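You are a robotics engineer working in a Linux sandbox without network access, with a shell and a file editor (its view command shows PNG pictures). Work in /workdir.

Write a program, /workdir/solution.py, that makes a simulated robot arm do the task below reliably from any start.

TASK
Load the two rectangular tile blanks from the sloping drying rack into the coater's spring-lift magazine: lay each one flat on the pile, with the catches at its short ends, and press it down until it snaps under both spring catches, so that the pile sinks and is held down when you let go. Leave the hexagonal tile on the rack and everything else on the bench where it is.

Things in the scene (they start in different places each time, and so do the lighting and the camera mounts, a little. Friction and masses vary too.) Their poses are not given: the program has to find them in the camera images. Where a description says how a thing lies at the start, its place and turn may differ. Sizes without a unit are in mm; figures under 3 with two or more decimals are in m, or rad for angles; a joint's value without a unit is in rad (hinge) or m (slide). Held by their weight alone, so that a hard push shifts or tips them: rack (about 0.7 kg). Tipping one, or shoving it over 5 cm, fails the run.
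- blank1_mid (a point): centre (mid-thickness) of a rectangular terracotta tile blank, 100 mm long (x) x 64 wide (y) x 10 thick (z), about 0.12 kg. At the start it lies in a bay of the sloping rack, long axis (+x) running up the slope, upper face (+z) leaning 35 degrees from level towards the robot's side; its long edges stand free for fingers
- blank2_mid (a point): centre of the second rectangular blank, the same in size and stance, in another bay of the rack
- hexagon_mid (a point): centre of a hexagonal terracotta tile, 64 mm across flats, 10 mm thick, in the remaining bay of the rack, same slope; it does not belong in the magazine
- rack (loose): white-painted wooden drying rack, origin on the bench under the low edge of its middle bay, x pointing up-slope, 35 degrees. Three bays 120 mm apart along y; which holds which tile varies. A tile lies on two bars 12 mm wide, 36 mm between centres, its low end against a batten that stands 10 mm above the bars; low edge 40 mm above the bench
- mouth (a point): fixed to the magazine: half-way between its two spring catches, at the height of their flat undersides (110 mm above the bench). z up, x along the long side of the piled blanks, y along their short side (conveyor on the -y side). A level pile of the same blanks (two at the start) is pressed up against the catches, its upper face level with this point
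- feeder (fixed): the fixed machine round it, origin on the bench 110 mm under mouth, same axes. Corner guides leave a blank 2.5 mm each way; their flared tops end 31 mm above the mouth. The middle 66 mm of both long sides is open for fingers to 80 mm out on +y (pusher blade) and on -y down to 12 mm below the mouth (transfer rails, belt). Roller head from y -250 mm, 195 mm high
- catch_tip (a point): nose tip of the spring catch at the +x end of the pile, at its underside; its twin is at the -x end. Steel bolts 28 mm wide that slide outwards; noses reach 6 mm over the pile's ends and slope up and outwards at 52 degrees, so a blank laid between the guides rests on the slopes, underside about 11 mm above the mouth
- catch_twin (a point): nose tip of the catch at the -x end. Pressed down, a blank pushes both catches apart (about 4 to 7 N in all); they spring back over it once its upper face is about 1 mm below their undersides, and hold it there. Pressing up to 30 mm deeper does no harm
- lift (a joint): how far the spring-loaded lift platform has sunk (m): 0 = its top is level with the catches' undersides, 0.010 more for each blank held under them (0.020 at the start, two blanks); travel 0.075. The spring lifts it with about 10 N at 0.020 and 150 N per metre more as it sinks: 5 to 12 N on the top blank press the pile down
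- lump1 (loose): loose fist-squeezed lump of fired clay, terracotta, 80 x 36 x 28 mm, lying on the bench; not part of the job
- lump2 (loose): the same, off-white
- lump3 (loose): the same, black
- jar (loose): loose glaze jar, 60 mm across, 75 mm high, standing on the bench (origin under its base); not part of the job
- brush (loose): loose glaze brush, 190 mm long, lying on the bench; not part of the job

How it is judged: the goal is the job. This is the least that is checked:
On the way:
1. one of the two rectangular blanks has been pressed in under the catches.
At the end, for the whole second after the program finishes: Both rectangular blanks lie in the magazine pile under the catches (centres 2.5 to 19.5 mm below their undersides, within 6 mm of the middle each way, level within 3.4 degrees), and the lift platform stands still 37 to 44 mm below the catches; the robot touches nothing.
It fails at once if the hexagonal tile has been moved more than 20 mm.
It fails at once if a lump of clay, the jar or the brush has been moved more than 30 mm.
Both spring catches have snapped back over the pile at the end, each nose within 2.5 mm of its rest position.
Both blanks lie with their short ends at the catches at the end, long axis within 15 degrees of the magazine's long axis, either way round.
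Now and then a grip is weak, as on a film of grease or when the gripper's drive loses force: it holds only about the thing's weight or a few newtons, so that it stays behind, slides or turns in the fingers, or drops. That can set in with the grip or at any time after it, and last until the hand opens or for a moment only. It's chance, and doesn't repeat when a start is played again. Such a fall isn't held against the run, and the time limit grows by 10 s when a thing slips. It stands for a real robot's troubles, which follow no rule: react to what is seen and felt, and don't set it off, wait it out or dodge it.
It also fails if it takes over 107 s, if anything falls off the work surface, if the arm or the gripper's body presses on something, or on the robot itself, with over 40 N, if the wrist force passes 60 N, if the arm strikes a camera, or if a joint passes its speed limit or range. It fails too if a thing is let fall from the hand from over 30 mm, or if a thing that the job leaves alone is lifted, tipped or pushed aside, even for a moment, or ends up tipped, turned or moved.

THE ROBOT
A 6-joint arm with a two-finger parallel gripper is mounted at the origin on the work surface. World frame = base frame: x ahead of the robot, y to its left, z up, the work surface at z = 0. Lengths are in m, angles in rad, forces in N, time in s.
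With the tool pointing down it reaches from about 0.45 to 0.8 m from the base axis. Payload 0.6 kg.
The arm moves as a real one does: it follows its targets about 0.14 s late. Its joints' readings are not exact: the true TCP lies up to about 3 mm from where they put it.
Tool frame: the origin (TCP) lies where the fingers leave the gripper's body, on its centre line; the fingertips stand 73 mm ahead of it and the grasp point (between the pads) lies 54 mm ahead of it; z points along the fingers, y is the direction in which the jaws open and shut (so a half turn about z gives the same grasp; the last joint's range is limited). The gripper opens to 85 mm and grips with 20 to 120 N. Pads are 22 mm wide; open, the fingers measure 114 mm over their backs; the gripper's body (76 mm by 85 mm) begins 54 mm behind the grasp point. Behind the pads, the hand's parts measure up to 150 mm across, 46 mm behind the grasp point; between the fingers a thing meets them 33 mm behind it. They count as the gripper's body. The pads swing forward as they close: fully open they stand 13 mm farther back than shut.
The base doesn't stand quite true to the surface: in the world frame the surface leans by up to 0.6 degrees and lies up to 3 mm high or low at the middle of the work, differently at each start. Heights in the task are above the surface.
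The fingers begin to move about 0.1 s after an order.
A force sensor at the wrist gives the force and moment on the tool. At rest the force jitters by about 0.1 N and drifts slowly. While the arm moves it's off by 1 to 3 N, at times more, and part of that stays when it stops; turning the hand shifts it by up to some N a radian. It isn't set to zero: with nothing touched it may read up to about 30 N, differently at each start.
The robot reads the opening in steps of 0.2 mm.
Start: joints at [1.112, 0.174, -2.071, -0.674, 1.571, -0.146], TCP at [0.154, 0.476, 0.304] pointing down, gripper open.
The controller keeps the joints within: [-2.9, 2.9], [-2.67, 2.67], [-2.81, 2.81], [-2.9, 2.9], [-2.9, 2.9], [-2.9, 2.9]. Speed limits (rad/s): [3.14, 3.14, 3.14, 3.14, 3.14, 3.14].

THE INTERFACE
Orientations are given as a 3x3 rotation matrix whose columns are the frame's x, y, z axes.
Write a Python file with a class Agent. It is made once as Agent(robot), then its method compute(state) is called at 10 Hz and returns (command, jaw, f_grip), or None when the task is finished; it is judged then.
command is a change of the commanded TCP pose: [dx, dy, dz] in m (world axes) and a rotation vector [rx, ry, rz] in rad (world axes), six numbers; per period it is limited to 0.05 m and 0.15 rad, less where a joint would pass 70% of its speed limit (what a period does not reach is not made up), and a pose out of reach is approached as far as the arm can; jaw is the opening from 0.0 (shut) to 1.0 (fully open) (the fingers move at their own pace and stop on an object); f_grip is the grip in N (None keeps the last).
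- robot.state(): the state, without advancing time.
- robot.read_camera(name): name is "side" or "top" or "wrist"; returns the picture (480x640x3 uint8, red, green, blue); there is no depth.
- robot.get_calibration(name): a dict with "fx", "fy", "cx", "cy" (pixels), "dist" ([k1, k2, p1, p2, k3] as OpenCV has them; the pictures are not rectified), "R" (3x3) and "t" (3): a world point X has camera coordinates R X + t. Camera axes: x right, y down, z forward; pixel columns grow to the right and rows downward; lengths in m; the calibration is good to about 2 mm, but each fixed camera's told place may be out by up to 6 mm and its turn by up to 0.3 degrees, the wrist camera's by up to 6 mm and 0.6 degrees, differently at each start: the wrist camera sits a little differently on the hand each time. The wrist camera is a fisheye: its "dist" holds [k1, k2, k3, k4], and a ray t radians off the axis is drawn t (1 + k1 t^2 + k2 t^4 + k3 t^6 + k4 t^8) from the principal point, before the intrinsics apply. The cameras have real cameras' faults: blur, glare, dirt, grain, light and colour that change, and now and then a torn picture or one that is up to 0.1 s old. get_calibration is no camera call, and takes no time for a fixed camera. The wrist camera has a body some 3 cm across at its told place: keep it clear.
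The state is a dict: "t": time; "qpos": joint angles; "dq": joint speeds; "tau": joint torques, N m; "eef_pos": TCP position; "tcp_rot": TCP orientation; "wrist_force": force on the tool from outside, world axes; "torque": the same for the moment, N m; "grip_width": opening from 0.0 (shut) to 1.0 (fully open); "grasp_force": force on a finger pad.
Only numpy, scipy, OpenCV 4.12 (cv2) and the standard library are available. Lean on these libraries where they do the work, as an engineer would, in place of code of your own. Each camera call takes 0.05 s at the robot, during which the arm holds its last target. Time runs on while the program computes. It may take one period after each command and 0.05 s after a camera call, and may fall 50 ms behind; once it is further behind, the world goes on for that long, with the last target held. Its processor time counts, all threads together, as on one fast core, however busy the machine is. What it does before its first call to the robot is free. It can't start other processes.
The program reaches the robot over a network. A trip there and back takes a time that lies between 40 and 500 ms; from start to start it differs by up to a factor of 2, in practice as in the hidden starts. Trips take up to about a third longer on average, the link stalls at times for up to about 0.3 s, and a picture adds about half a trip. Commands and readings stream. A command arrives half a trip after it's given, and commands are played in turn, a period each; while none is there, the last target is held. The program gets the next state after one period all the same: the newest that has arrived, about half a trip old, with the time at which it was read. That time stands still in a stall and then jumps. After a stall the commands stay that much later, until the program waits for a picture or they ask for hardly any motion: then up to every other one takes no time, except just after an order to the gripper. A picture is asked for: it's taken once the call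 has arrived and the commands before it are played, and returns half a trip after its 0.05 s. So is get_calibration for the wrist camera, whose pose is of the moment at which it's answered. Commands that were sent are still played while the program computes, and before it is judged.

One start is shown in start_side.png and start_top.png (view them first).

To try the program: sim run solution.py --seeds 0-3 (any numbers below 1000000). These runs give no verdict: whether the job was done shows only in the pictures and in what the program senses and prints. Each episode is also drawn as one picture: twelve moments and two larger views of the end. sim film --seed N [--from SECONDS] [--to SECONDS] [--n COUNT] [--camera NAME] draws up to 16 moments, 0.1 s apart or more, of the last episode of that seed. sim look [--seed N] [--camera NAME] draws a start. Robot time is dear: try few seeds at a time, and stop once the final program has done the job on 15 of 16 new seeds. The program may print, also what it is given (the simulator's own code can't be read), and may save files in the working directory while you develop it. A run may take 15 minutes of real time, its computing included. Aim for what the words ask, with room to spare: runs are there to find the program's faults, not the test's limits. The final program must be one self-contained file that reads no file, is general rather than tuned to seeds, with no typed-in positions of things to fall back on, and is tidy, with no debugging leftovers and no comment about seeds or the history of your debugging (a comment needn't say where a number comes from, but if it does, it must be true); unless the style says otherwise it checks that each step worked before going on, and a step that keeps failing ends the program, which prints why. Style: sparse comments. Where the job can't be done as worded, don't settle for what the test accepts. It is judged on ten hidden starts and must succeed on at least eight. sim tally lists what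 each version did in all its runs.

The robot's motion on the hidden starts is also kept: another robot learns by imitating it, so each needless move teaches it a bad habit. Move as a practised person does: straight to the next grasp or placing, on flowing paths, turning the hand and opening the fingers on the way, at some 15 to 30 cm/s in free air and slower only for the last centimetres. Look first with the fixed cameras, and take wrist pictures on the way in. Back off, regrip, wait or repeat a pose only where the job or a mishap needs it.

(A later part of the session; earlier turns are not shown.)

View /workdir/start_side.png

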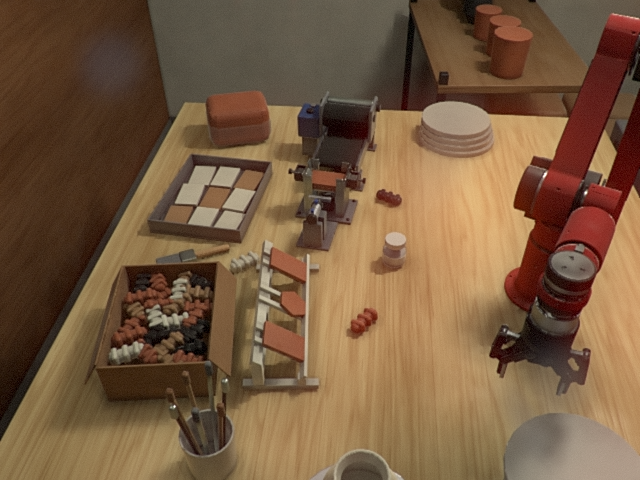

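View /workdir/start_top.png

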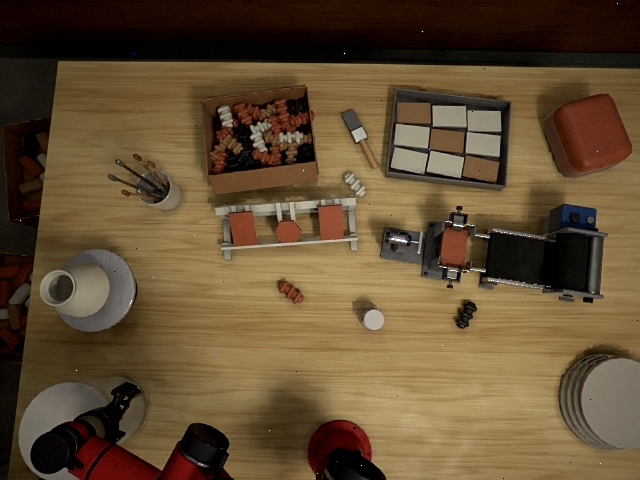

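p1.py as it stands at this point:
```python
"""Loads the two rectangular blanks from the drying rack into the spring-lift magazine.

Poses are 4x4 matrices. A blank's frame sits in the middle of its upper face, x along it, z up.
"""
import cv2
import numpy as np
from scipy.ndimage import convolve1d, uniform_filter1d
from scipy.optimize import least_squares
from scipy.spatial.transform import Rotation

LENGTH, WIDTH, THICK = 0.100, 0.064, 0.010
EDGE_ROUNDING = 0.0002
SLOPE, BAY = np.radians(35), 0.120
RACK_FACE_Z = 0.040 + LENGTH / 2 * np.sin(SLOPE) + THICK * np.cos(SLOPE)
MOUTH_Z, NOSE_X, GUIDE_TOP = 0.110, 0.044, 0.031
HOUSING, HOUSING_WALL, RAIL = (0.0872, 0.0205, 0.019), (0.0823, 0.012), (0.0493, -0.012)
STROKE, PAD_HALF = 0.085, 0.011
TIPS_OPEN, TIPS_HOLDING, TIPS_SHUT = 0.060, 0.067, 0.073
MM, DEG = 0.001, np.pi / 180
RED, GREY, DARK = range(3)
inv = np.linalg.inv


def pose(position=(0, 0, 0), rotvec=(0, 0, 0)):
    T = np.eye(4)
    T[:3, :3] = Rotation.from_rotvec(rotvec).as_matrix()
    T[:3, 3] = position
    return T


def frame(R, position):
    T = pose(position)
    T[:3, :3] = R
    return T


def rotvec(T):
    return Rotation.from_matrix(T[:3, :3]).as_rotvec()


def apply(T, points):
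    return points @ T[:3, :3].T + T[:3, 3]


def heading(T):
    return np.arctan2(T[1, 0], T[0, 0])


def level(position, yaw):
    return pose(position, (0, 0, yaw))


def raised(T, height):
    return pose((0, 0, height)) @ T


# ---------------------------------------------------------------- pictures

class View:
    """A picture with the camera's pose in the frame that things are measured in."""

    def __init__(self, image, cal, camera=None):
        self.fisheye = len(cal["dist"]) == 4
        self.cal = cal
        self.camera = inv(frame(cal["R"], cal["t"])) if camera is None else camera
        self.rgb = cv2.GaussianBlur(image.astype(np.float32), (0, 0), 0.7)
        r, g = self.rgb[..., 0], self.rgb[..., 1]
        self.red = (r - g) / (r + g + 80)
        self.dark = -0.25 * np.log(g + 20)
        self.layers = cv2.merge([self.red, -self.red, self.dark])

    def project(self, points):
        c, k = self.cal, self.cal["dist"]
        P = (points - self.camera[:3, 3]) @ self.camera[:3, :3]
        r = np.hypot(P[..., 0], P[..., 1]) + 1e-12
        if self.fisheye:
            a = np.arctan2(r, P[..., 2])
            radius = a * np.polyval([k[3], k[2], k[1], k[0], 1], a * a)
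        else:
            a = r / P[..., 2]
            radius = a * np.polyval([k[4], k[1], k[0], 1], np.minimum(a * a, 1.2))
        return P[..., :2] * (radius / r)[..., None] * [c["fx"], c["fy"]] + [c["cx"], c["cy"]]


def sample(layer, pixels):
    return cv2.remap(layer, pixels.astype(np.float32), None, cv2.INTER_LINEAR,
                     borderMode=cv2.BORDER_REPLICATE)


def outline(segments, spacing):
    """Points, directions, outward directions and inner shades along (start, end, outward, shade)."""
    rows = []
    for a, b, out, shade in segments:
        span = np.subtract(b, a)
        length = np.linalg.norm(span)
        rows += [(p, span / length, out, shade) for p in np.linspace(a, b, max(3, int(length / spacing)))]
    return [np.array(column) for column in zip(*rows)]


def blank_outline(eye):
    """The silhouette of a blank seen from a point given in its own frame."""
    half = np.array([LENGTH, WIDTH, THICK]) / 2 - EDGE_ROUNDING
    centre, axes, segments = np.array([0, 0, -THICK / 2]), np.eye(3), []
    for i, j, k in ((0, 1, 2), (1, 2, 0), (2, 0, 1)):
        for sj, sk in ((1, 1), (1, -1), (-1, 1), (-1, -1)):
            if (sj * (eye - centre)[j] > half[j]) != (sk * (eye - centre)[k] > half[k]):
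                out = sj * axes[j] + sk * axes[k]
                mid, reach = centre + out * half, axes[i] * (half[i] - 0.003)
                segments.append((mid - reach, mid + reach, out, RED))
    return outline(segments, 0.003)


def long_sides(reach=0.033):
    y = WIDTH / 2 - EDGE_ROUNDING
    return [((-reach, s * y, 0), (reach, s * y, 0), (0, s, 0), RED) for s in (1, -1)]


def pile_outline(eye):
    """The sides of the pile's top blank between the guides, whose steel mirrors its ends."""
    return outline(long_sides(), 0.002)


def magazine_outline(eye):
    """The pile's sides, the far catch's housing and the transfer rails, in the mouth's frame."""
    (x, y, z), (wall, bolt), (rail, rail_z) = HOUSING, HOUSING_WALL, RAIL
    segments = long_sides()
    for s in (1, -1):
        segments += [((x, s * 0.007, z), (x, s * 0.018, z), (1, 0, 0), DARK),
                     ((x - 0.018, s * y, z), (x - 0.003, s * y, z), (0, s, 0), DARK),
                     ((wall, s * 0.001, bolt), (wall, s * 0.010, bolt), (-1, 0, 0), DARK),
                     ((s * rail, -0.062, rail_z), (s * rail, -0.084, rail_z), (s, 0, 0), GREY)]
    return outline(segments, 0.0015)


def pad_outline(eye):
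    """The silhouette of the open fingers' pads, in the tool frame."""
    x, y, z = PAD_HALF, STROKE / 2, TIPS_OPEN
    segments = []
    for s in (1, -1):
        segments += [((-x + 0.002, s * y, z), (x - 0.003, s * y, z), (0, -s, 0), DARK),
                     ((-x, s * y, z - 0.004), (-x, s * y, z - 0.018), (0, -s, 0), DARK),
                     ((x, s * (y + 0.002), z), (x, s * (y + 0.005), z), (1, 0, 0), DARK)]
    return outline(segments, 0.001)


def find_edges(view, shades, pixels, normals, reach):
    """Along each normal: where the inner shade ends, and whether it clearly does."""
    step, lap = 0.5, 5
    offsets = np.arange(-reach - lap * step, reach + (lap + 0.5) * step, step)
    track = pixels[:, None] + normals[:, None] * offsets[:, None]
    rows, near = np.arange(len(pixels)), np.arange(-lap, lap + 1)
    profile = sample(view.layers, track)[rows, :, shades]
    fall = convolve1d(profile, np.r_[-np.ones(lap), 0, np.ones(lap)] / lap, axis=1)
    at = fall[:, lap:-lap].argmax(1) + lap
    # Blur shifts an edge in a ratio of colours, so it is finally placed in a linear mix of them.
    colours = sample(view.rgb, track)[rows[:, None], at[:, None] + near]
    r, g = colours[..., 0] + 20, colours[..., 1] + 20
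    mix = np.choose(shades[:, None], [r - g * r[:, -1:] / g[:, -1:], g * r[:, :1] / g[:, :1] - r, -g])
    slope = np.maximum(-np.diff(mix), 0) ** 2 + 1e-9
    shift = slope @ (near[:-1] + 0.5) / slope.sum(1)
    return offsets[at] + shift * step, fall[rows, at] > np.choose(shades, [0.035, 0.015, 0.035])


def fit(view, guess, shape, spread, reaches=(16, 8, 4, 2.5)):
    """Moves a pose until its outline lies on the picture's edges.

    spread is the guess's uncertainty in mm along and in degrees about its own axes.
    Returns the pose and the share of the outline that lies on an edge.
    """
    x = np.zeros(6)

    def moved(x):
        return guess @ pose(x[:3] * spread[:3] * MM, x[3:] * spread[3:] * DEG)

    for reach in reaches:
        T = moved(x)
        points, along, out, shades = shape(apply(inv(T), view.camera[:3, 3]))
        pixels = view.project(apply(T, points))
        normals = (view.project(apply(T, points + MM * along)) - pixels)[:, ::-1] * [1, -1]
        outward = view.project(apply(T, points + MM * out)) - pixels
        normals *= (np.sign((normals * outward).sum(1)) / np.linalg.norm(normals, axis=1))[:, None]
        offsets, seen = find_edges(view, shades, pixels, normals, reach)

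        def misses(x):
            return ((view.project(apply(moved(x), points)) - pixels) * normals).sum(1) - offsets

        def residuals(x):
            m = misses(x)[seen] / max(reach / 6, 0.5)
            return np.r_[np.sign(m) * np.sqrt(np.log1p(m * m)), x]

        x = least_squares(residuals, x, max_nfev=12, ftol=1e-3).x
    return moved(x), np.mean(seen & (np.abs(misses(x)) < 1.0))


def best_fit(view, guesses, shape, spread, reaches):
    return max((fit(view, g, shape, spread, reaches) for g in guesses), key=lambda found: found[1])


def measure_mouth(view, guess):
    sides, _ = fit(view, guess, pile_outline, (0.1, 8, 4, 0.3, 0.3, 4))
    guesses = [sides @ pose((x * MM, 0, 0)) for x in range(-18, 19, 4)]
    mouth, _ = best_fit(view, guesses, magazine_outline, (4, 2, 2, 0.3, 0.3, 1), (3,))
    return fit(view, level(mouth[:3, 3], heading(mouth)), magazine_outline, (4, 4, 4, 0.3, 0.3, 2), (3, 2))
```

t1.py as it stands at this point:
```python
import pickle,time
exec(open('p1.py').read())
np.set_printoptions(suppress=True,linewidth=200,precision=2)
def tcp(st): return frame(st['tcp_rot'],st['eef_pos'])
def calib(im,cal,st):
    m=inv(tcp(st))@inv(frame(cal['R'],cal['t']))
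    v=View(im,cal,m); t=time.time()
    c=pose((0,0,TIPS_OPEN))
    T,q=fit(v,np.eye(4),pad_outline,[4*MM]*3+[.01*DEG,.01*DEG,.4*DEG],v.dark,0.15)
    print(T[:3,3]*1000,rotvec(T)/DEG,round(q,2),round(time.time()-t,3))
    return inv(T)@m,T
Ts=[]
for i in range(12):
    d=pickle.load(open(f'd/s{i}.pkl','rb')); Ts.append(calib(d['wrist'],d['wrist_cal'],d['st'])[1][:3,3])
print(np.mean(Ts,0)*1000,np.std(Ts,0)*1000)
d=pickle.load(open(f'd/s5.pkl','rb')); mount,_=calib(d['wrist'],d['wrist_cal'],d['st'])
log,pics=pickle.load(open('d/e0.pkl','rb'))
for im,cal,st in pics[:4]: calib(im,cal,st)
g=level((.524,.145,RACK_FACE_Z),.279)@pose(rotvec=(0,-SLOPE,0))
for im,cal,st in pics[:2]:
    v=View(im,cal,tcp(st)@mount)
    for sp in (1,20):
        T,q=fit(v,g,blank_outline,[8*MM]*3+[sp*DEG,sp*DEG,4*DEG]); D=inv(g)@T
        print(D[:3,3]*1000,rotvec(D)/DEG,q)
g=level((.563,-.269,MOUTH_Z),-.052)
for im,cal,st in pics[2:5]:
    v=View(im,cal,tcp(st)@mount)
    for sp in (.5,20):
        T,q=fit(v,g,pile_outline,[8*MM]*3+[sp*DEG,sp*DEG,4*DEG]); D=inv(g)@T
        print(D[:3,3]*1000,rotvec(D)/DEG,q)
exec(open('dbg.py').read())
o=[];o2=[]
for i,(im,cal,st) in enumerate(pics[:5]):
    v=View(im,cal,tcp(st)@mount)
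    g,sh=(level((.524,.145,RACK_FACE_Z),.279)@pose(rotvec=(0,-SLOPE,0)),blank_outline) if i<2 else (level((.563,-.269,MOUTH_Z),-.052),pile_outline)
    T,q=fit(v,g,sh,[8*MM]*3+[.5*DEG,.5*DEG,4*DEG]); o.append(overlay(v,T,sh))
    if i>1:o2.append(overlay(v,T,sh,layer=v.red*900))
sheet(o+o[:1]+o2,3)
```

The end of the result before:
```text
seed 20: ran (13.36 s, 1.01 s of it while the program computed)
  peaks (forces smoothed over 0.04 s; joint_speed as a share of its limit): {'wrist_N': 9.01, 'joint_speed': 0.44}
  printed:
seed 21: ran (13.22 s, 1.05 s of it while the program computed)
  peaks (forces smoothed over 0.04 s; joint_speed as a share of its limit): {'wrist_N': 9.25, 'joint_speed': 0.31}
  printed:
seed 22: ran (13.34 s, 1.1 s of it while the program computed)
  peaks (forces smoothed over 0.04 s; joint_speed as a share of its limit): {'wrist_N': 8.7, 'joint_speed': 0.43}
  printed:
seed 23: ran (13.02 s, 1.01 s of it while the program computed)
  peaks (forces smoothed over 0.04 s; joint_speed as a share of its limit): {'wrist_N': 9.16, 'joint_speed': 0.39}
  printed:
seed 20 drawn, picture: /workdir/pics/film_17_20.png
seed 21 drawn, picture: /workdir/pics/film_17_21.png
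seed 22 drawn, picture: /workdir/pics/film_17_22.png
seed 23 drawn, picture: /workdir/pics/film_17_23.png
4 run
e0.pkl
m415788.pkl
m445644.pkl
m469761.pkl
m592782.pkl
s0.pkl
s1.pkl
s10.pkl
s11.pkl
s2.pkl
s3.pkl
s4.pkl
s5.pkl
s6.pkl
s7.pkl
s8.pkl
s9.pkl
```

```bash
cd /workdir; cat > t3.py <<'E'
import pickle,time,glob
exec(open('p1.py').read());exec(open('dbg.py').read())
np.set_printoptions(suppress=True,linewidth=200,precision=2)
def tcp(st): return frame(st['tcp_rot'],st['eef_pos'])
def calib(im,cal,st):
    m=inv(tcp(st))@inv(frame(cal['R'],cal['t']))
    T,q=fit(View(im,cal,m),np.eye(4),pad_outline,(4,4,4,.01,.01,.4)); print('cal',T[:3,3]*1000,q)
    return inv(T)@m
def parts(v,T,segs):
    o=[]
    for sg in segs:
        points,along,out,sh=outline([sg],.001)
        px=v.project(apply(T,points)); n=v.project(apply(T,points+MM*out))-px; k=np.linalg.norm(n,axis=1)
        off,seen=find_edges(v,sh,px,n/k[:,None],3); o.append(np.median(off/k))
    return np.array(o)
o=[]
for f in sorted(glob.glob('d/m*.pkl')):
    log,pics=pickle.load(open(f,'rb')); mount=calib(*pics[0]); g=level(*pics[1])
    for im,cal,st in pics[2:]:
        v=View(im,cal,tcp(st)@mount); t=time.time(); T,q=measure_mouth(v,g); t=time.time()-t; D=inv(g)@T
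        (x, y, z), (wall, bolt), (rail, rail_z) = HOUSING, HOUSING_WALL, RAIL
        segs=long_sides()+[((s*x,.007,z),(s*x,.018,z),(s,0,0),DARK) for s in(1,-1)]+[((x-.018,s*y,z),(x-.003,s*y,z),(0,s,0),DARK) for s in(1,-1)]+[((s*wall,-.01,bolt),(s*wall,.01,bolt),(-s,0,0),DARK) for s in(1,-1)]+[((s * rail, -0.062, rail_z), (s * rail, -0.084, rail_z), (s, 0, 0), GREY) for s in(1,-1)]
        print(D[:3,3]*1000,rotvec(D)/DEG,round(q,2),round(t,2),parts(v,T,segs)); o.append(overlay(v,T,magazine_outline))
    f0=log[-30][0]['wrist_force'][2]
    print([(round((s['eef_pos'][2]-.073-T[2,3])*1000,1).item(),round(s['wrist_force'][2]-f0,1).item()) for s,_,_ in log[-24:]])
sheet(o,3)
E
python3 t3.py
```

View /workdir/pics/w.png

```text
cal [-1.14  1.36  0.57] 0.9090909090909091
[-0.02  0.8  -0.61] [-0.16 -0.26  0.77] 0.78 0.07 [-0.03 -0.03 -1.97  0.83  0.02  0.69  0.03  0.29  1.3   0.04]
[ 0.85  0.72 -0.17] [-0.29 -0.33  0.61] 0.92 0.06 [-0.14 -0.11 -3.27  1.55  0.26  0.41  0.13 -0.66  0.06  0.56]
[ 1.39  0.37 -0.42] [-0.42  0.18  0.41] 0.97 0.06 [-0.13 -0.11  0.35  1.26  0.6   0.32  0.41 -0.79  0.09  0.19]
[(9.8, 1.0), (8.7, 0.9), (7.3, 0.8), (6.3, 1.1), (5.2, 1.1), (4.2, 1.3), (3.2, 0.7), (2.2, 0.9), (1.2, 0.7), (0.9, 7.0), (0.4, 7.4), (-0.5, 7.5), (-1.6, 8.1), (-2.4, 8.2), (-3.6, 8.2), (-4.4, 8.4), (-5.6, 8.4), (-6.5, 8.6), (-7.6, 8.9), (-8.5, 8.6), (-9.3, 8.8), (-9.9, 9.0), (-10.1, 8.7), (-10.1, 9.0)]
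cal [ 1.5   0.82 -3.7 ] 0.9090909090909091
[-1.24  2.5   1.18] [-0.05 -0.22 -0.02] 0.85 0.07 [-0.08 -0.04 -3.96 -1.43 -3.01 -0.05  0.11 -1.42 -0.05  1.45]
[-1.39  2.47  1.33] [-0.24 -0.01 -0.02] 0.78 0.06 [-0.05 -0.03  0.83 -1.7  -2.46  0.02  0.09 -1.08 -0.07  1.09]
[-1.76  2.33  1.92] [-0.36  0.04  0.09] 0.85 0.06 [-0.05 -0.04  1.08 -2.46  0.98  0.09  0.15 -1.    0.07  0.44]
[(7.1, 0.6), (6.1, 0.9), (4.8, 0.8), (3.7, 0.5), (2.6, 0.6), (1.7, 0.5), (1.5, 6.1), (1.3, 7.3), (0.5, 7.4), (-0.6, 7.2), (-1.5, 7.4), (-2.5, 7.8), (-3.5, 8.1), (-4.5, 8.1), (-5.5, 7.9), (-6.4, 8.1), (-7.5, 8.7), (-8.4, 8.8), (-9.4, 8.9), (-10.2, 8.9), (-11.1, 8.9), (-11.5, 9.1), (-11.6, 9.0), (-11.6, 9.0)]
cal [ 0.03  1.2  -6.09] 0.9090909090909091
[-10.38   3.85   3.67] [-0.05 -0.16  3.16] 0.69 0.05 [-0.05 -0.06 -3.18  0.99 -2.77 -3.68 -0.19  0.15  0.38  0.09]
[-10.48   3.67   3.43] [-0.28 -0.06  3.34] 0.75 0.06 [-0.04 -0.07 -2.6   0.95 -2.82  0.09 -0.08 -0.11  0.8   0.13]
[-9.04  3.44  4.24] [-0.39  0.28  3.33] 0.83 0.06 [-0.12 -0.13  0.15  0.95  0.75  0.15  0.99 -0.68 -0.17  0.16]
[(5.0, 0.8), (4.1, 1.0), (2.6, 0.3), (1.7, 0.5), (0.5, 1.1), (0.4, 6.1), (0.0, 7.3), (-0.9, 7.1), (-2.0, 7.2), (-2.9, 7.8), (-3.9, 7.6), (-4.9, 7.9), (-5.8, 8.2), (-6.9, 8.4), (-7.9, 8.2), (-8.9, 8.3), (-9.9, 8.3), (-10.8, 8.1), (-11.6, 9.0), (-12.6, 9.1), (-13.6, 9.3), (-14.1, 9.2), (-14.2, 9.2), (-14.3, 9.3)]
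cal [ 2.99  0.82 -2.57] 0.9090909090909091
[-0.94 -7.33  2.25] [-0.37  0.07 -0.02] 0.81 0.06 [-0.03 -0.01 -3.16  1.57 -3.04 -0.13 -0.22 -0.58  0.13  0.63]
[-1.32 -7.42  2.22] [-0.53 -0.06  0.05] 0.78 0.05 [-0.08 -0.04 -2.67  1.26  0.61  0.04 -0.08 -0.57  0.25  0.5 ]
[-3.53 -7.95  1.63] [ 0.13 -0.56  0.27] 0.77 0.05 [ 0.02  0.03 -0.17 -0.32  0.75  0.1  -2.63  0.42  1.91 -0.14]
[(7.5, 0.8), (6.6, 0.7), (5.2, 0.6), (4.1, 0.2), (3.0, -0.1), (2.0, 0.2), (1.5, 4.7), (1.5, 6.2), (1.3, 7.3), (0.3, 7.0), (-0.7, 7.2), (-1.7, 7.4), (-2.7, 7.6), (-3.6, 7.9), (-4.5, 7.9), (-5.5, 8.2), (-6.5, 8.6), (-7.5, 8.4), (-8.5, 8.5), (-9.4, 9.2), (-10.2, 9.2), (-10.7, 9.1), (-10.8, 9.0), (-10.8, 9.3)]
```

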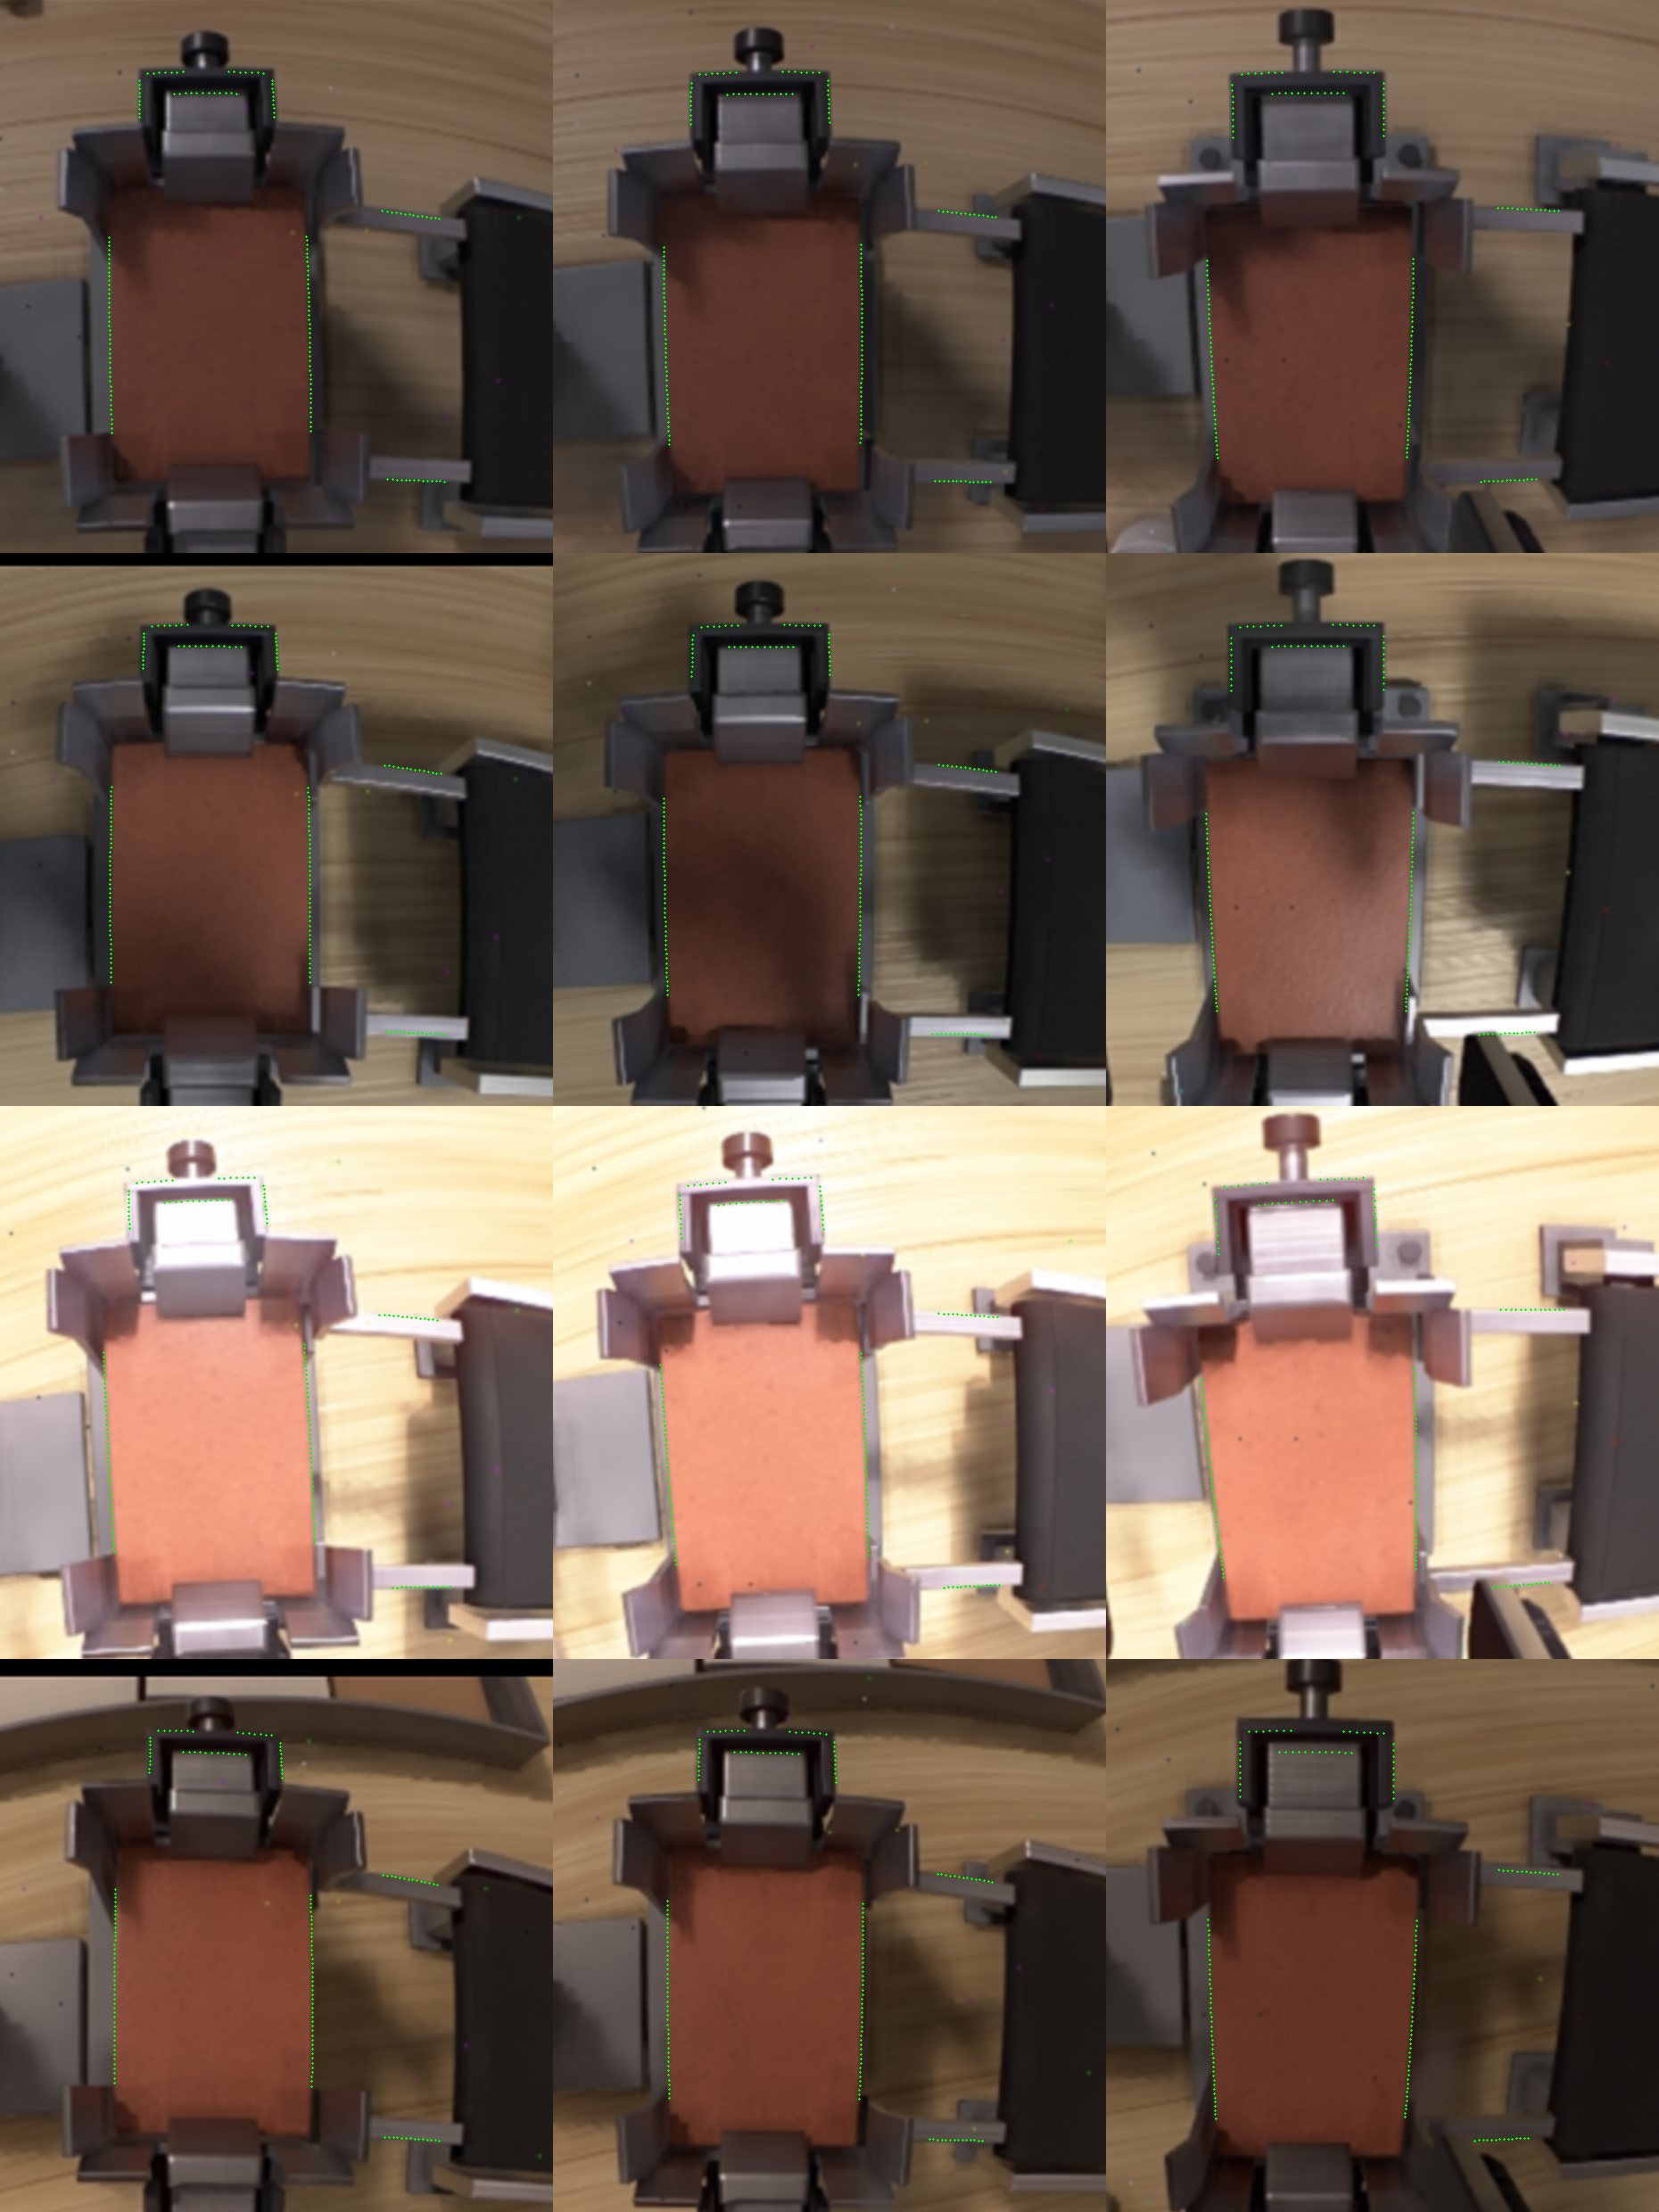

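```bash
cd /workdir; python3 - <<'E'
s=open('p1.py').read()
s=s.replace("(0.0872, 0.0205, 0.019), (0.0823, 0.012), (0.0493, -0.012)","(0.088, 0.021, 0.019), (0.0826, 0.012), (0.0495, -0.012)")
s=s.replace('''        r, g = self.rgb[..., 0], self.rgb[..., 1]
''','''        r, g, b = cv2.split(self.rgb)
''').replace("cv2.merge([self.red, -self.red, self.dark])","cv2.merge([self.red, (b - g) / (b + g + 80), -0.04 * np.sqrt(g + 10)])")
s=s.replace('''    r, g = colours[..., 0] + 20, colours[..., 1] + 20
    mix = np.choose(shades[:, None], [r - g * r[:, -1:] / g[:, -1:], g * r[:, :1] / g[:, :1] - r, -g])''','''    r, g, b = np.moveaxis(colours, 2, 0) + 20
    mix = np.choose(shades[:, None], [r - g * r[:, -1:] / g[:, -1:], b - g * b[:, :1] / g[:, :1], -g])''')
s=s.replace("np.choose(shades, [0.035, 0.015, 0.035])","np.choose(shades, [0.03, 0.015, 0.02])")
s=s.replace("STROKE, PAD_HALF = 0.085, 0.011","STROKE, PAD_GAP, PAD_WIDTH = 0.085, 0.0858, 0.022").replace("PAD_HALF, STROKE / 2,","PAD_WIDTH / 2, PAD_GAP / 2,")
s=s.replace("(4, 4, 4, 0.3, 0.3, 2), (3, 2))","(4, 4, 4, 0.3, 0.3, 2), (2, 1.5))").replace("MOUTH_Z, NOSE_X, GUIDE_TOP = 0.110, 0.044, 0.031","MOUTH_Z, GUIDE_TOP = 0.110, 0.031")
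s=s.replace("from scipy.ndimage import convolve1d, uniform_filter1d","from scipy.ndimage import convolve1d")
open('p1.py','w').write(s)
E
python3 t3.py | cut -c1-150; python3 - <<'E'
s=open('/workdir/t1.py').read()
s=s.replace("[4*MM]*3+[.01*DEG,.01*DEG,.4*DEG],v.dark,0.15","(4,4,4,.01,.01,.4)").replace("[8*MM]*3+[sp*DEG,sp*DEG,4*DEG]","(8,8,8,sp,sp,4)")
exec(s[:s.index("g=level((.563")].replace("'p1.py'","'/workdir/p1.py'"))
E
cat > p2.py <<'E'
# ---------------------------------------------------------------- search in the fixed cameras

CELL = 0.004
GRID_X, GRID_Y = np.arange(0.2, 0.9, CELL), np.arange(-0.8, 0.65, CELL)
TURNS = np.arange(-48, 49, 4) * DEG


def plan(view, layer, z):
    """A layer of the picture as a map of the level plane at height z."""
    points = np.stack(np.broadcast_arrays(GRID_X[:, None], GRID_Y[None], z), -1)
    return sample(layer, view.project(points))


def rectangle(length, width):
    return np.array([[1, 1], [-1, 1], [-1, -1], [1, -1]]) * [length / 2, width / 2]


def standout(chart, polygon, yaw):
    """For each place on a map, how far the turned polygon rises above its surroundings."""
    corners = polygon @ level((0, 0, 0), yaw)[:2, :2].T / CELL
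    n = int(np.abs(corners).max()) + 5
    mask = np.zeros((2 * n + 1, 2 * n + 1), np.uint8)
    cv2.fillPoly(mask, [np.round((corners[:, ::-1] + n) * 16).astype(np.int32)], 255, cv2.LINE_AA, 4)
    inner = mask.astype(np.float32)
    ring = cv2.dilate(inner, np.ones((9, 9))) - inner
    return cv2.filter2D(chart, -1, inner / inner.sum() - ring / ring.sum())


def beside(chart, offset, yaw):
    """For each place on a map, the value at a turned offset from it."""
    dx, dy = level((0, 0, 0), yaw)[:2, :2] @ offset / CELL
    return cv2.warpAffine(chart, np.float32([[1, 0, -dy], [0, 1, -dx]]), chart.shape[::-1], borderValue=-1)


def peak(chart, z, yaw):
    _, score, _, (j, i) = cv2.minMaxLoc(chart)
    return score, level((GRID_X[i], GRID_Y[j], z), yaw)


def find_blanks(top):
    """Matches the row of three tiles; returns the score and the two blanks, left one first."""
    chart, lean = plan(top, top.red, RACK_FACE_Z), np.cos(SLOPE)
    corners = np.arange(6) * np.pi / 3
    hexagon = np.c_[np.sin(corners) * lean, np.cos(corners)] * (WIDTH - CELL) / np.sqrt(3)
    found = []
    for yaw in TURNS:
        oblong = standout(chart, rectangle(LENGTH * lean - CELL, WIDTH - CELL), yaw)
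        six = standout(chart, hexagon, yaw)
        bays = {bay: beside(oblong, (0, bay * BAY), yaw) for bay in (1, 0, -1)}
        for odd in bays:
            a, b = (bay for bay in bays if bay != odd)
            tiles = [bays[a], bays[b], beside(six, ((WIDTH - LENGTH) / 2 * lean, odd * BAY), yaw)]
            found.append((*peak(sum(tiles) + np.minimum.reduce(tiles), RACK_FACE_Z, yaw), (a, b)))
    score, rack, bays = max(found, key=lambda f: f[0])
    return score, [rack @ pose((0, bay * BAY, 0), (0, -SLOPE, 0)) for bay in bays]


def find_mouth(top, side):
    """Matches a blank at the mouth's height in both pictures, with the dark belt next to it."""
    charts = [plan(view, view.red, MOUTH_Z) for view in (top, side)]
    dark = plan(top, top.dark, MOUTH_Z + RAIL[1])
    found = []
    for yaw in TURNS:
        above, aside = (standout(c, rectangle(LENGTH - 2 * CELL, WIDTH - CELL), yaw) for c in charts)
        belt = beside(standout(dark, rectangle(0.11, 0.2), yaw), (0, -0.19), yaw)
        found.append(peak(above + np.minimum(above, aside) + 1.5 * belt, MOUTH_Z, yaw))
    return max(found, key=lambda f: f[0])


E
cat > t4.py <<'E'
import pickle,time
exec(open('p1.py').read()+open('p2.py').read()); cv2.setNumThreads(1)
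np.set_printoptions(suppress=True,linewidth=200,precision=3)
for i in range(12):
    d=pickle.load(open(f'd/s{i}.pkl','rb')); t=time.time()
    top,side=View(d['top'],d['top_cal']),View(d['side'],d['side_cal'])
    s,b=find_blanks(top); q,m=find_mouth(top,side)
    print(i,round(s,2),b[0][:2,3],b[1][:2,3],round(heading(b[0]),2),round(q,2),m[:2,3],round(heading(m),2),round(time.time()-t,2))
E
python3 t4.py
```

```text
cal [-1.97  1.3   1.79] 0.9090909090909091
[1.97 0.72 0.57] [-0.08 -0.06  0.64] 0.81 0.06 [-0.03 -0.04 -3.43  1.23 -0.21  0.01  1.4  -0.58  0.22  1.15]
[1.72 0.64 0.72] [-0.31  0.05  0.58] 0.93 0.06 [-0.07 -0.07  0.16  0.8  -0.09  0.01  0.16 -0.36  0.23  0.51]
[1.73 0.27 0.3 ] [-0.27  0.28  0.59] 0.98 0.06 [-0.07 -0.06  0.15  0.21 -0.01  0.05  2.83 -0.26  0.36  0.14]
[(9.1, 1.0), (8.0, 0.9), (6.6, 0.8), (5.6, 1.1), (4.5, 1.1), (3.5, 1.3), (2.5, 0.7), (1.4, 0.9), (0.4, 0.7), (0.1, 7.0), (-0.3, 7.4), (-1.2, 7.5), (-2
cal [ 0.7   0.75 -2.51] 0.9090909090909091
[-1.37  2.5   2.71] [-0.4  -0.45  0.18] 0.95 0.06 [-0.16 -0.06  0.37 -3.23  0.17 -0.2  -0.17 -0.17 -0.16  1.03]
[-1.29  2.47  2.92] [-0.71 -0.15  0.16] 0.91 0.06 [-0.17 -0.07  0.55 -3.33  0.17 -0.04 -0.04  0.07 -0.2   0.67]
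[-1.2   2.3   3.12] [-0.66  0.15  0.26] 0.95 0.06 [-0.08 -0.01  0.58  0.2   0.13 -0.04  0.25 -0.34 -0.04  0.18]
[(5.9, 0.6), (4.9, 0.9), (3.5, 0.8), (2.5, 0.5), (1.4, 0.6), (0.4, 0.5), (0.3, 6.1), (0.1, 7.3), (-0.8, 7.4), (-1.8, 7.2), (-2.7, 7.4), (-3.7, 7.8), (
cal [-0.79  1.13 -4.94] 0.9090909090909091
[-9.89  3.84  4.98] [-0.5  -0.27  3.36] 0.81 0.06 [-0.08 -0.08 -3.73 -0.17 -3.54 -3.61 -0.05  0.8   0.33  0.5 ]
[-9.85  3.62  4.52] [-0.45 -0.01  3.52] 0.86 0.07 [-0.03 -0.02 -3.11 -0.05  0.2  -0.02 -0.04  0.4   0.38  0.16]
[-8.85  3.34  5.01] [-0.37  0.34  3.56] 0.94 0.06 [-0.05 -0.01  0.08 -0.25  0.03 -0.03  0.91  0.05  0.18  0.08]
[(4.2, 0.8), (3.3, 1.0), (1.9, 0.3), (1.0, 0.5), (-0.3, 1.1), (-0.4, 6.1), (-0.8, 7.3), (-1.7, 7.1), (-2.8, 7.2), (-3.7, 7.8), (-4.7, 7.6), (-5.6, 7.9
cal [ 2.19  0.75 -1.38] 0.9090909090909091
[-0.34 -7.37  3.41] [-0.48  0.15  0.12] 0.81 0.06 [-0.04  0.01 -3.65  0.56 -3.57 -0.33 -0.18 -0.08  0.13  0.8 ]
[-0.54 -7.46  3.3 ] [-0.74  0.2   0.15] 0.86 0.06 [-0.08 -0.01 -3.26  0.37 -0.02 -0.18  0.04 -0.17  0.27  0.53]
[-0.23 -7.86  3.44] [-0.86  0.53  0.1 ] 0.96 0.06 [-0.13 -0.05  0.38  0.04  0.11 -0.06  0.15 -0.28 -0.53  0.19]
[(5.7, 0.8), (4.8, 0.7), (3.4, 0.6), (2.3, 0.2), (1.2, -0.1), (0.2, 0.2), (-0.3, 4.7), (-0.3, 6.2), (-0.5, 7.3), (-1.5, 7.0), (-2.5, 7.2), (-3.5, 7.4)
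[-2.83  2.31 -1.97] [ 0.   -0.   -0.43] 0.91 0.015
[-2.05 -3.53 -1.07] [ 0.   -0.   -0.17] 0.91 0.014
[-4.18  1.39  0.82] [-0.   -0.    0.43] 0.91 0.012
[4.4  1.95 2.84] [-0.  -0.   0.3] 0.91 0.014
[1.5  0.56 4.53] [ 0.   -0.   -0.46] 0.91 0.013
[ 0.73  0.68 -2.51] [ 0.   -0.   -0.07] 0.91 0.015
[ 0.23  2.33 -4.37] [ 0.   -0.   -0.22] 0.91 0.014
[ 0.1  -1.14 -1.32] [ 0.   -0.   -0.21] 0.91 0.014
[-1.02 -1.53 -1.26] [-0.   -0.    0.43] 0.91 0.015
[ 0.27  2.92 -1.48] [-0.   -0.    0.04] 0.91 0.013
[-3.24 -3.31  2.73] [ 0.   -0.   -0.24] 0.91 0.013
[-4.42  2.28  1.82] [-0.   -0.    0.39] 0.91 0.012
[-0.88  0.41 -0.1 ] [2.48 2.16 2.52]
[ 0.73  0.68 -2.51] [ 0.   -0.   -0.07] 0.91 0.012
[ 0.61  0.76 -2.57] [ 0.   -0.    0.05] 0.91 0.011
[ 0.66  0.7  -2.68] [ 0.   -0.   -0.01] 0.76 0.012
[-5.53 -3.06  6.78] [ 0.   -0.   -0.13] 0.7 0.014
[ 0.68  0.83 -2.7 ] [ 0.   -0.   -0.13] 0.91 0.012
[-3.81  3.7   0.78] [ 0.27 -0.77 -0.08] 1.0
[-3.81  3.69  0.87] [ 0.38 -0.93 -0.09] 1.0
[-3.87  3.5   0.74] [ 0.35 -0.74 -0.04] 0.9905660377358491
[-3.87  3.48  0.78] [ 0.47 -0.8  -0.05] 0.9905660377358491
0 0.32 [0.552 0.284] [0.536 0.044] -0.07 0.48 [ 0.56  -0.328] -0.28 0.42
1 0.5 [0.54  0.212] [ 0.556 -0.028] 0.07 0.46 [ 0.4  -0.28] 0.14 0.37
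2 0.58 [0.524 0.14 ] [0.573 0.03 ] 0.42 0.52 [ 0.54  -0.276] -0.21 0.37
3 0.45 [0.577 0.317] [0.527 0.083] -0.21 0.39 [ 0.44 -0.34] -0.07 0.36
4 0.46 [0.556 0.328] [0.589 0.213] 0.28 0.5 [ 0.524 -0.168] -0.21 0.36
5 0.55 [0.524 0.144] [0.557 0.029] 0.28 0.46 [ 0.552 -0.268] 0.0 0.37
6 0.45 [0.516 0.38 ] [0.524 0.26 ] 0.07 0.49 [ 0.544 -0.356] -0.21 0.37
7 0.56 [0.44  0.402] [0.496 0.296] 0.49 0.5 [ 0.528 -0.3  ] -0.21 0.37
8 0.53 [0.581 0.259] [0.547 0.021] -0.14 0.46 [ 0.404 -0.264] 0.07 0.37
9 0.59 [0.451 0.277] [0.533 0.051] 0.35 0.45 [ 0.564 -0.244] 0.07 0.36
10 0.58 [0.479 0.247] [0.512 0.132] 0.28 0.53 [ 0.496 -0.344] -0.21 0.36
11 0.41 [0.541 0.297] [0.5   0.184] -0.35 0.32 [ 0.584 -0.208] -0.21 0.37
```

```bash
cd /workdir; cat > p3.py <<'E'
# ---------------------------------------------------------------- the arm

PERIOD = 0.1
FAST, NEAR, SLOW = 0.27, 0.10, 0.04
TURN_RATE = np.array([0.5, 0.5, 1.0])
GRIP, BITE, OVERTRAVEL = 45, 0.007, 0.0045
ARM_GIVE = 0.0025
HOVER = GUIDE_TOP + THICK + 0.016
TRIES = 5
FINGERS_DOWN = pose(rotvec=(np.pi, 0, 0))
SHOULDER_Z, UPPER_ARM, FOREARM, WRIST_SIDE, WRIST_LINK, HAND_LINK = 0.2916, 0.3564, 0.2867, 0.0724, 0.2091, 0.1599


def uncramped(tool):
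    """Whether the arm takes this pose with room to spare in its elbow and wrist and from its base."""
    axis = tool[:3, 2]
    wrist = tool[:3, 3] - HAND_LINK * axis
    swing = np.arctan2(wrist[1], wrist[0]) - np.arcsin(WRIST_SIDE / np.hypot(*wrist[:2]))
    ahead = np.array([np.cos(swing), np.sin(swing), 0])
    link = np.arctan2(axis @ ahead, axis[2]) % (2 * np.pi) - np.pi / 2
    r, z = wrist @ ahead - WRIST_LINK * np.sin(link), wrist[2] - WRIST_LINK * np.cos(link) - SHOULDER_Z
    elbow = np.arccos(np.clip((r * r + z * z - UPPER_ARM ** 2 - FOREARM ** 2) / (2 * UPPER_ARM * FOREARM), -1, 1))
    forearm = np.arctan2(r, z) + np.arctan2(UPPER_ARM * np.sin(elbow), FOREARM + UPPER_ARM * np.cos(elbow))
    return r > 0.165 and elbow < 2.6 and forearm - link < 2.7 and z + SHOULDER_Z > 0.125


def backed(tool, distance):
    return tool @ pose((0, 0, -distance))


def viewpoint(grasp):
    return raised(backed(grasp, 0.04), 0.05)


def grasp_of(blank):
    """The tool across a blank's long sides: square to it, or as nearly so as the arm has room for."""
    uphill = np.sign(blank[2, 0])
    for lean in np.arange(0, 21, 4) * DEG:
        tips = blank @ pose((0, 0, -BITE), (0, uphill * lean, 0)) @ FINGERS_DOWN
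        grasp = backed(tips, TIPS_HOLDING)
        if uncramped(grasp) and uncramped(viewpoint(grasp)):
            break
    return grasp


def path(start, legs):
    """Tool poses, one a period, along (pose, speed) legs with rounded corners and soft ends."""
    tips = [backed(T, -TIPS_OPEN) for T in [start] + [T for T, _ in legs]]
    knots = np.array([np.r_[T[:3, 3], rotvec(T @ inv(tips[0]))] for T in tips])
    times = np.cumsum([0] + [max(np.linalg.norm(step[:3]) / speed, np.linalg.norm(step[3:] / TURN_RATE), 1e-3)
                             for step, (_, speed) in zip(np.diff(knots, axis=0), legs)])
    count = int(np.ceil(times[-1] / PERIOD))
    ticks = np.arange(-1, count + 3) * times[-1] / count
    rows = np.array([np.interp(ticks, times, column) for column in knots.T]).T
    rows = convolve1d(rows, np.array([1, 2, 3, 2, 1]) / 9, axis=0, mode="nearest")
    return [backed(frame(pose(rotvec=row[3:])[:3, :3] @ start[:3, :3], row[:3]), TIPS_OPEN) for row in rows]


class Failed(Exception):
    """Ends the program."""


class Mishap(Exception):
    """A step went wrong in a way that another try may mend."""


class Agent:
    def __init__(self, robot):
        cv2.setNumThreads(1)
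        self.robot = robot
        self.jaw = 1.0
        self.steps = self.job()

    def compute(self, state):
        self.state = state
        try:
            return next(self.steps), self.jaw, GRIP
        except StopIteration:
            print("Both blanks are under the catches.")
        except Failed as why:
            print("Stopped:", why)
        return None

    # ------------------------------------------------------------ senses

    @property
    def tool(self):
        return frame(self.state["tcp_rot"], self.state["eef_pos"])

    @property
    def opening(self):
        return self.state["grip_width"] * STROKE

    def holding(self):
        return abs(self.opening - WIDTH) < 0.005

    def fixed_view(self, name):
        return View(self.robot.read_camera(name), self.robot.get_calibration(name))

    def wrist_view(self):
        image = self.robot.read_camera("wrist")
        self.state = self.robot.state()
        return View(image, self.wrist_cal, self.tool @ self.mount)

    def look(self, measure, settle=2):
        """Measures in a wrist picture taken at rest; a poor picture is taken once more."""
        yield from self.wait(settle)
        for _ in range(2):
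            found, quality = measure(self.wrist_view())
            if quality > 0.6:
                return found
        return None

    def calibrate_wrist(self):
        """Finds where the camera sits on the hand from the open pads in its picture."""
        self.wrist_cal = self.robot.get_calibration("wrist")
        self.state = self.robot.state()
        self.mount = inv(self.tool) @ inv(frame(self.wrist_cal["R"], self.wrist_cal["t"]))
        for _ in range(3):
            view = self.wrist_view()
            hand, quality = fit(view, self.tool, pad_outline, (4, 4, 4, 0.01, 0.01, 0.4))
            if quality > 0.8:
                self.mount = inv(hand) @ view.camera
                return
        raise Failed("the wrist camera does not show the finger pads")

    def survey(self):
        for _ in range(3):
            top, side = self.fixed_view("top"), self.fixed_view("side")
            (rack_score, blanks), (mouth_score, mouth) = find_blanks(top), find_mouth(top, side)
            if min(rack_score, mouth_score) > 0.12:
                self.scene, self.mouth, self.mouth_measured = (top, side), mouth, False
                return blanks
        raise Failed("the rack's tiles or the magazine are not in the fixed cameras' pictures")

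    # ------------------------------------------------------------ moves

    def wait(self, periods):
        for _ in range(periods):
            yield np.zeros(6)

    def until(self, done, periods=25):
        for _ in range(periods):
            if done():
                return
            yield np.zeros(6)

    def aim(self, target):
        command = np.r_[target[:3, 3] - self.target[:3, 3], rotvec(target @ inv(self.target))]
        self.target = target
        return command

    def retarget(self):
        """With the arm free and at rest, takes up any difference between it and the summed commands."""
        gap = inv(self.target) @ self.tool
        if np.linalg.norm(gap[:3, 3]) > 1.5 * MM or np.linalg.norm(rotvec(gap)) > 0.3 * DEG:
            self.target = self.tool

    def move(self, *legs, watch=None):
        for target in path(self.target, legs):
            if watch:
                watch()
            yield self.aim(target)

    def force_watch(self, limit, holding=False):
        rest = self.state["wrist_force"]

        def watch():
            if holding and not self.holding():
                raise Mishap("the blank slipped out of the fingers")
            if np.linalg.norm(self.state["wrist_force"] - rest) > limit:
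                raise Mishap("the hand met something")
        return watch

    # ------------------------------------------------------------ the job

    def job(self):
        self.calibrate_wrist()
        blanks = self.survey()
        self.home = self.target = self.tool
        via = []
        for blank in blanks:
            try:
                held = yield from self.pick(blank, via)
                held = yield from self.carry(held)
                yield from self.insert(held)
            except Mishap as why:
                yield from self.wait(10)
                raise Failed(why)
            via = [(self.clear_of_guides(), FAST)]
        yield from self.move(*via)
        yield from self.wait(2)

    def clear_of_guides(self):
        return raised(self.target, self.mouth[2, 3] + HOVER - backed(self.target, -TIPS_OPEN)[2, 3])

    def pick(self, guess, via):
        """Grips the blank near the guess; returns its pose in the tool frame."""
        self.jaw = 1.0
        yield from self.move(*via, (viewpoint(grasp_of(guess)), FAST))
        blank = yield from self.look(lambda view: fit(view, guess, blank_outline, (8, 8, 8, 3, 3, 4), (24, 12, 6, 3, 2)))
        if blank is None:
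            raise Mishap("the blank is not where it was expected")
        self.retarget()
        grasp = grasp_of(blank)
        yield from self.move((backed(grasp, 0.03), FAST * 0.7), (grasp, NEAR), watch=self.force_watch(12))
        self.jaw = 0.0
        yield from self.until(lambda: self.state["grasp_force"] > GRIP / 3 or self.opening < WIDTH / 2)
        if not self.holding():
            raise Mishap("the fingers did not close on the blank")
        held = inv(grasp) @ blank
        return pose((held[0, 3], 0, held[2, 3]), (0, rotvec(held @ FINGERS_DOWN)[1], 0)) @ FINGERS_DOWN

    def carry(self, held):
        """Brings the blank up to the magazine and measures it in the hand, and the mouth if need be."""
        offset = (-0.02, 0.115, HOVER + 0.008) if self.mouth_measured else (-0.105, 0.012, HOVER + 0.008)
        lifted = backed(self.target, 0.025)
        yield from self.move((lifted, NEAR * 1.3), (raised(lifted, 0.06), FAST),
                             (self.mouth @ pose(offset) @ inv(held), FAST), watch=self.force_watch(25, True))

        def measure(view):
            blank, quality = fit(view, self.tool @ held, blank_outline, (4, 0.5, 4, 0.3, 8, 0.5))
            mouth, seen = (self.mouth, 1) if self.mouth_measured else measure_mouth(view, self.mouth)
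            return (blank, mouth), min(quality, seen)

        found = yield from self.look(measure, settle=3)
        if found is None:
            raise Mishap("the blank or the magazine was not seen")
        blank, self.mouth = found
        self.mouth = level(self.mouth[:3, 3], heading(self.mouth))
        self.mouth_measured = True
        self.retarget()
        return inv(self.tool) @ blank

    def insert(self, held):
        """Lowers the held blank between the guides, presses it under the catches and lets go."""
        def at(height):
            return raised(self.mouth, height) @ inv(held)

        watch = self.force_watch(35, True)
        yield from self.move((at(HOVER + 0.004), FAST * 0.7), (at(GUIDE_TOP + THICK), NEAR * 0.7),
                             (at(-OVERTRAVEL - ARM_GIVE), SLOW), watch=watch)
        yield from self.wait(1)
        self.jaw = 1.0
        yield from self.wait(3)
        top = yield from self.look(lambda view: fit(view, self.mouth, pile_outline, (0.1, 3, 10, 0.3, 5, 2)), settle=0)
        if top is None or not seated(inv(self.mouth) @ top):
            raise Mishap("not seated")


def seated(top):
    """Whether the pile's top blank, given in the mouth's frame, lies level under the catches."""
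    return abs(top[2, 3]) < 3 * MM and abs(top[2, 0]) < np.sin(3 * DEG)
E
cat > spy.py <<'E'

import pickle as _pk, os as _os
_REC={'fits':[],'log':[],'views':[]}
_fit=fit
def fit(view,guess,shape,spread,*a):
    T,q=_fit(view,guess,shape,spread,*a)
    _REC['fits'].append((getattr(view,'n',-1),guess,shape.__name__,spread,T,q)); return T,q
_View=View
class View(_View):
    def __init__(s,image,cal,camera=None):
        super().__init__(image,cal,camera); s.n=len(_REC['views']); _REC['views'].append((image,cal,s.camera,_REC['log'][-1][0]['t'] if _REC['log'] else 0))
_Agent=Agent
class Agent(_Agent):
    def compute(s,st):
        c=super().compute(st)
        _REC['log'].append((dict(st),s.target.copy() if hasattr(s,'target') else None,s.jaw))
        if c is None:
            k='%08x'%(hash(tuple(_REC['views'][1][1]['t']))&0xffffffff)
            _REC['mouth']=s.mouth; _REC['mount']=s.mount
            _pk.dump(_REC,open(f'd/r_{k}.pkl','wb')); print('rec',k)
        return c
E
cat > mk.sh <<'E'
cat p1.py p2.py p3.py > solution.py; cat solution.py spy.py > dev.py
E
cat > show.py <<'E'
import sys,pickle
exec(open('solution.py').read());exec(open('dbg.py').read())
np.set_printoptions(suppress=True,linewidth=200,precision=1)
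o=[]
for k in [a for a in sys.argv[1:] if a[0]!='-']:
    R=pickle.load(open(f'd/r_{k}.pkl','rb')); print('==',k,R['mouth'][:3,3]*1000)
    last={}
    for f in R['fits']: last[f[0],f[2]]=f
    for (n,name),(_,g,_,sp,T,q) in last.items():
        im,cal,cam,t=R['views'][n]; D=inv(g)@T
        if name=='pile_outline' and (n,'magazine_outline') in last: continue
        print(f'{t:5.1f}',name,D[:3,3]*1000,rotvec(D)/DEG,round(q,2))
        if name!='pad_outline': o.append(overlay(View(im,cal,cam),T,globals()[name],330))
    if '-l' in sys.argv:
        for st,tg,j in R['log']:
            M=R['mouth']; p=apply(inv(M),st['eef_pos'])
            print(f"{st['t']:5.2f}",p*1000,apply(inv(M),tg[:3,3])*1000,st['wrist_force']-R['log'][0][0]['wrist_force'],j,round(st['grip_width']*85,1),round(st['grasp_force'],1))
sheet(o,7)
E
sh mk.sh; sim run dev.py --seeds 0-1
```

```text
seed 0: ran (24.4 s, 0.54 s of it while the program computed)
  peaks (forces smoothed over 0.04 s; joint_speed as a share of its limit): {'wrist_N': 21.31, 'joint_speed': 0.44}
  printed:
    Both blanks are under the catches.
    rec 9cccbbf1
seed 1: ran (24.77 s, 0.56 s of it while the program computed)
  peaks (forces smoothed over 0.04 s; joint_speed as a share of its limit): {'wrist_N': 7.64, 'joint_speed': 0.4}
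  printed:
    Both blanks are under the catches.
    rec 2f670722
seed 0 drawn, picture: /workdir/pics/film_19_0.png
seed 1 drawn, picture: /workdir/pics/film_19_1.png
2 run
```

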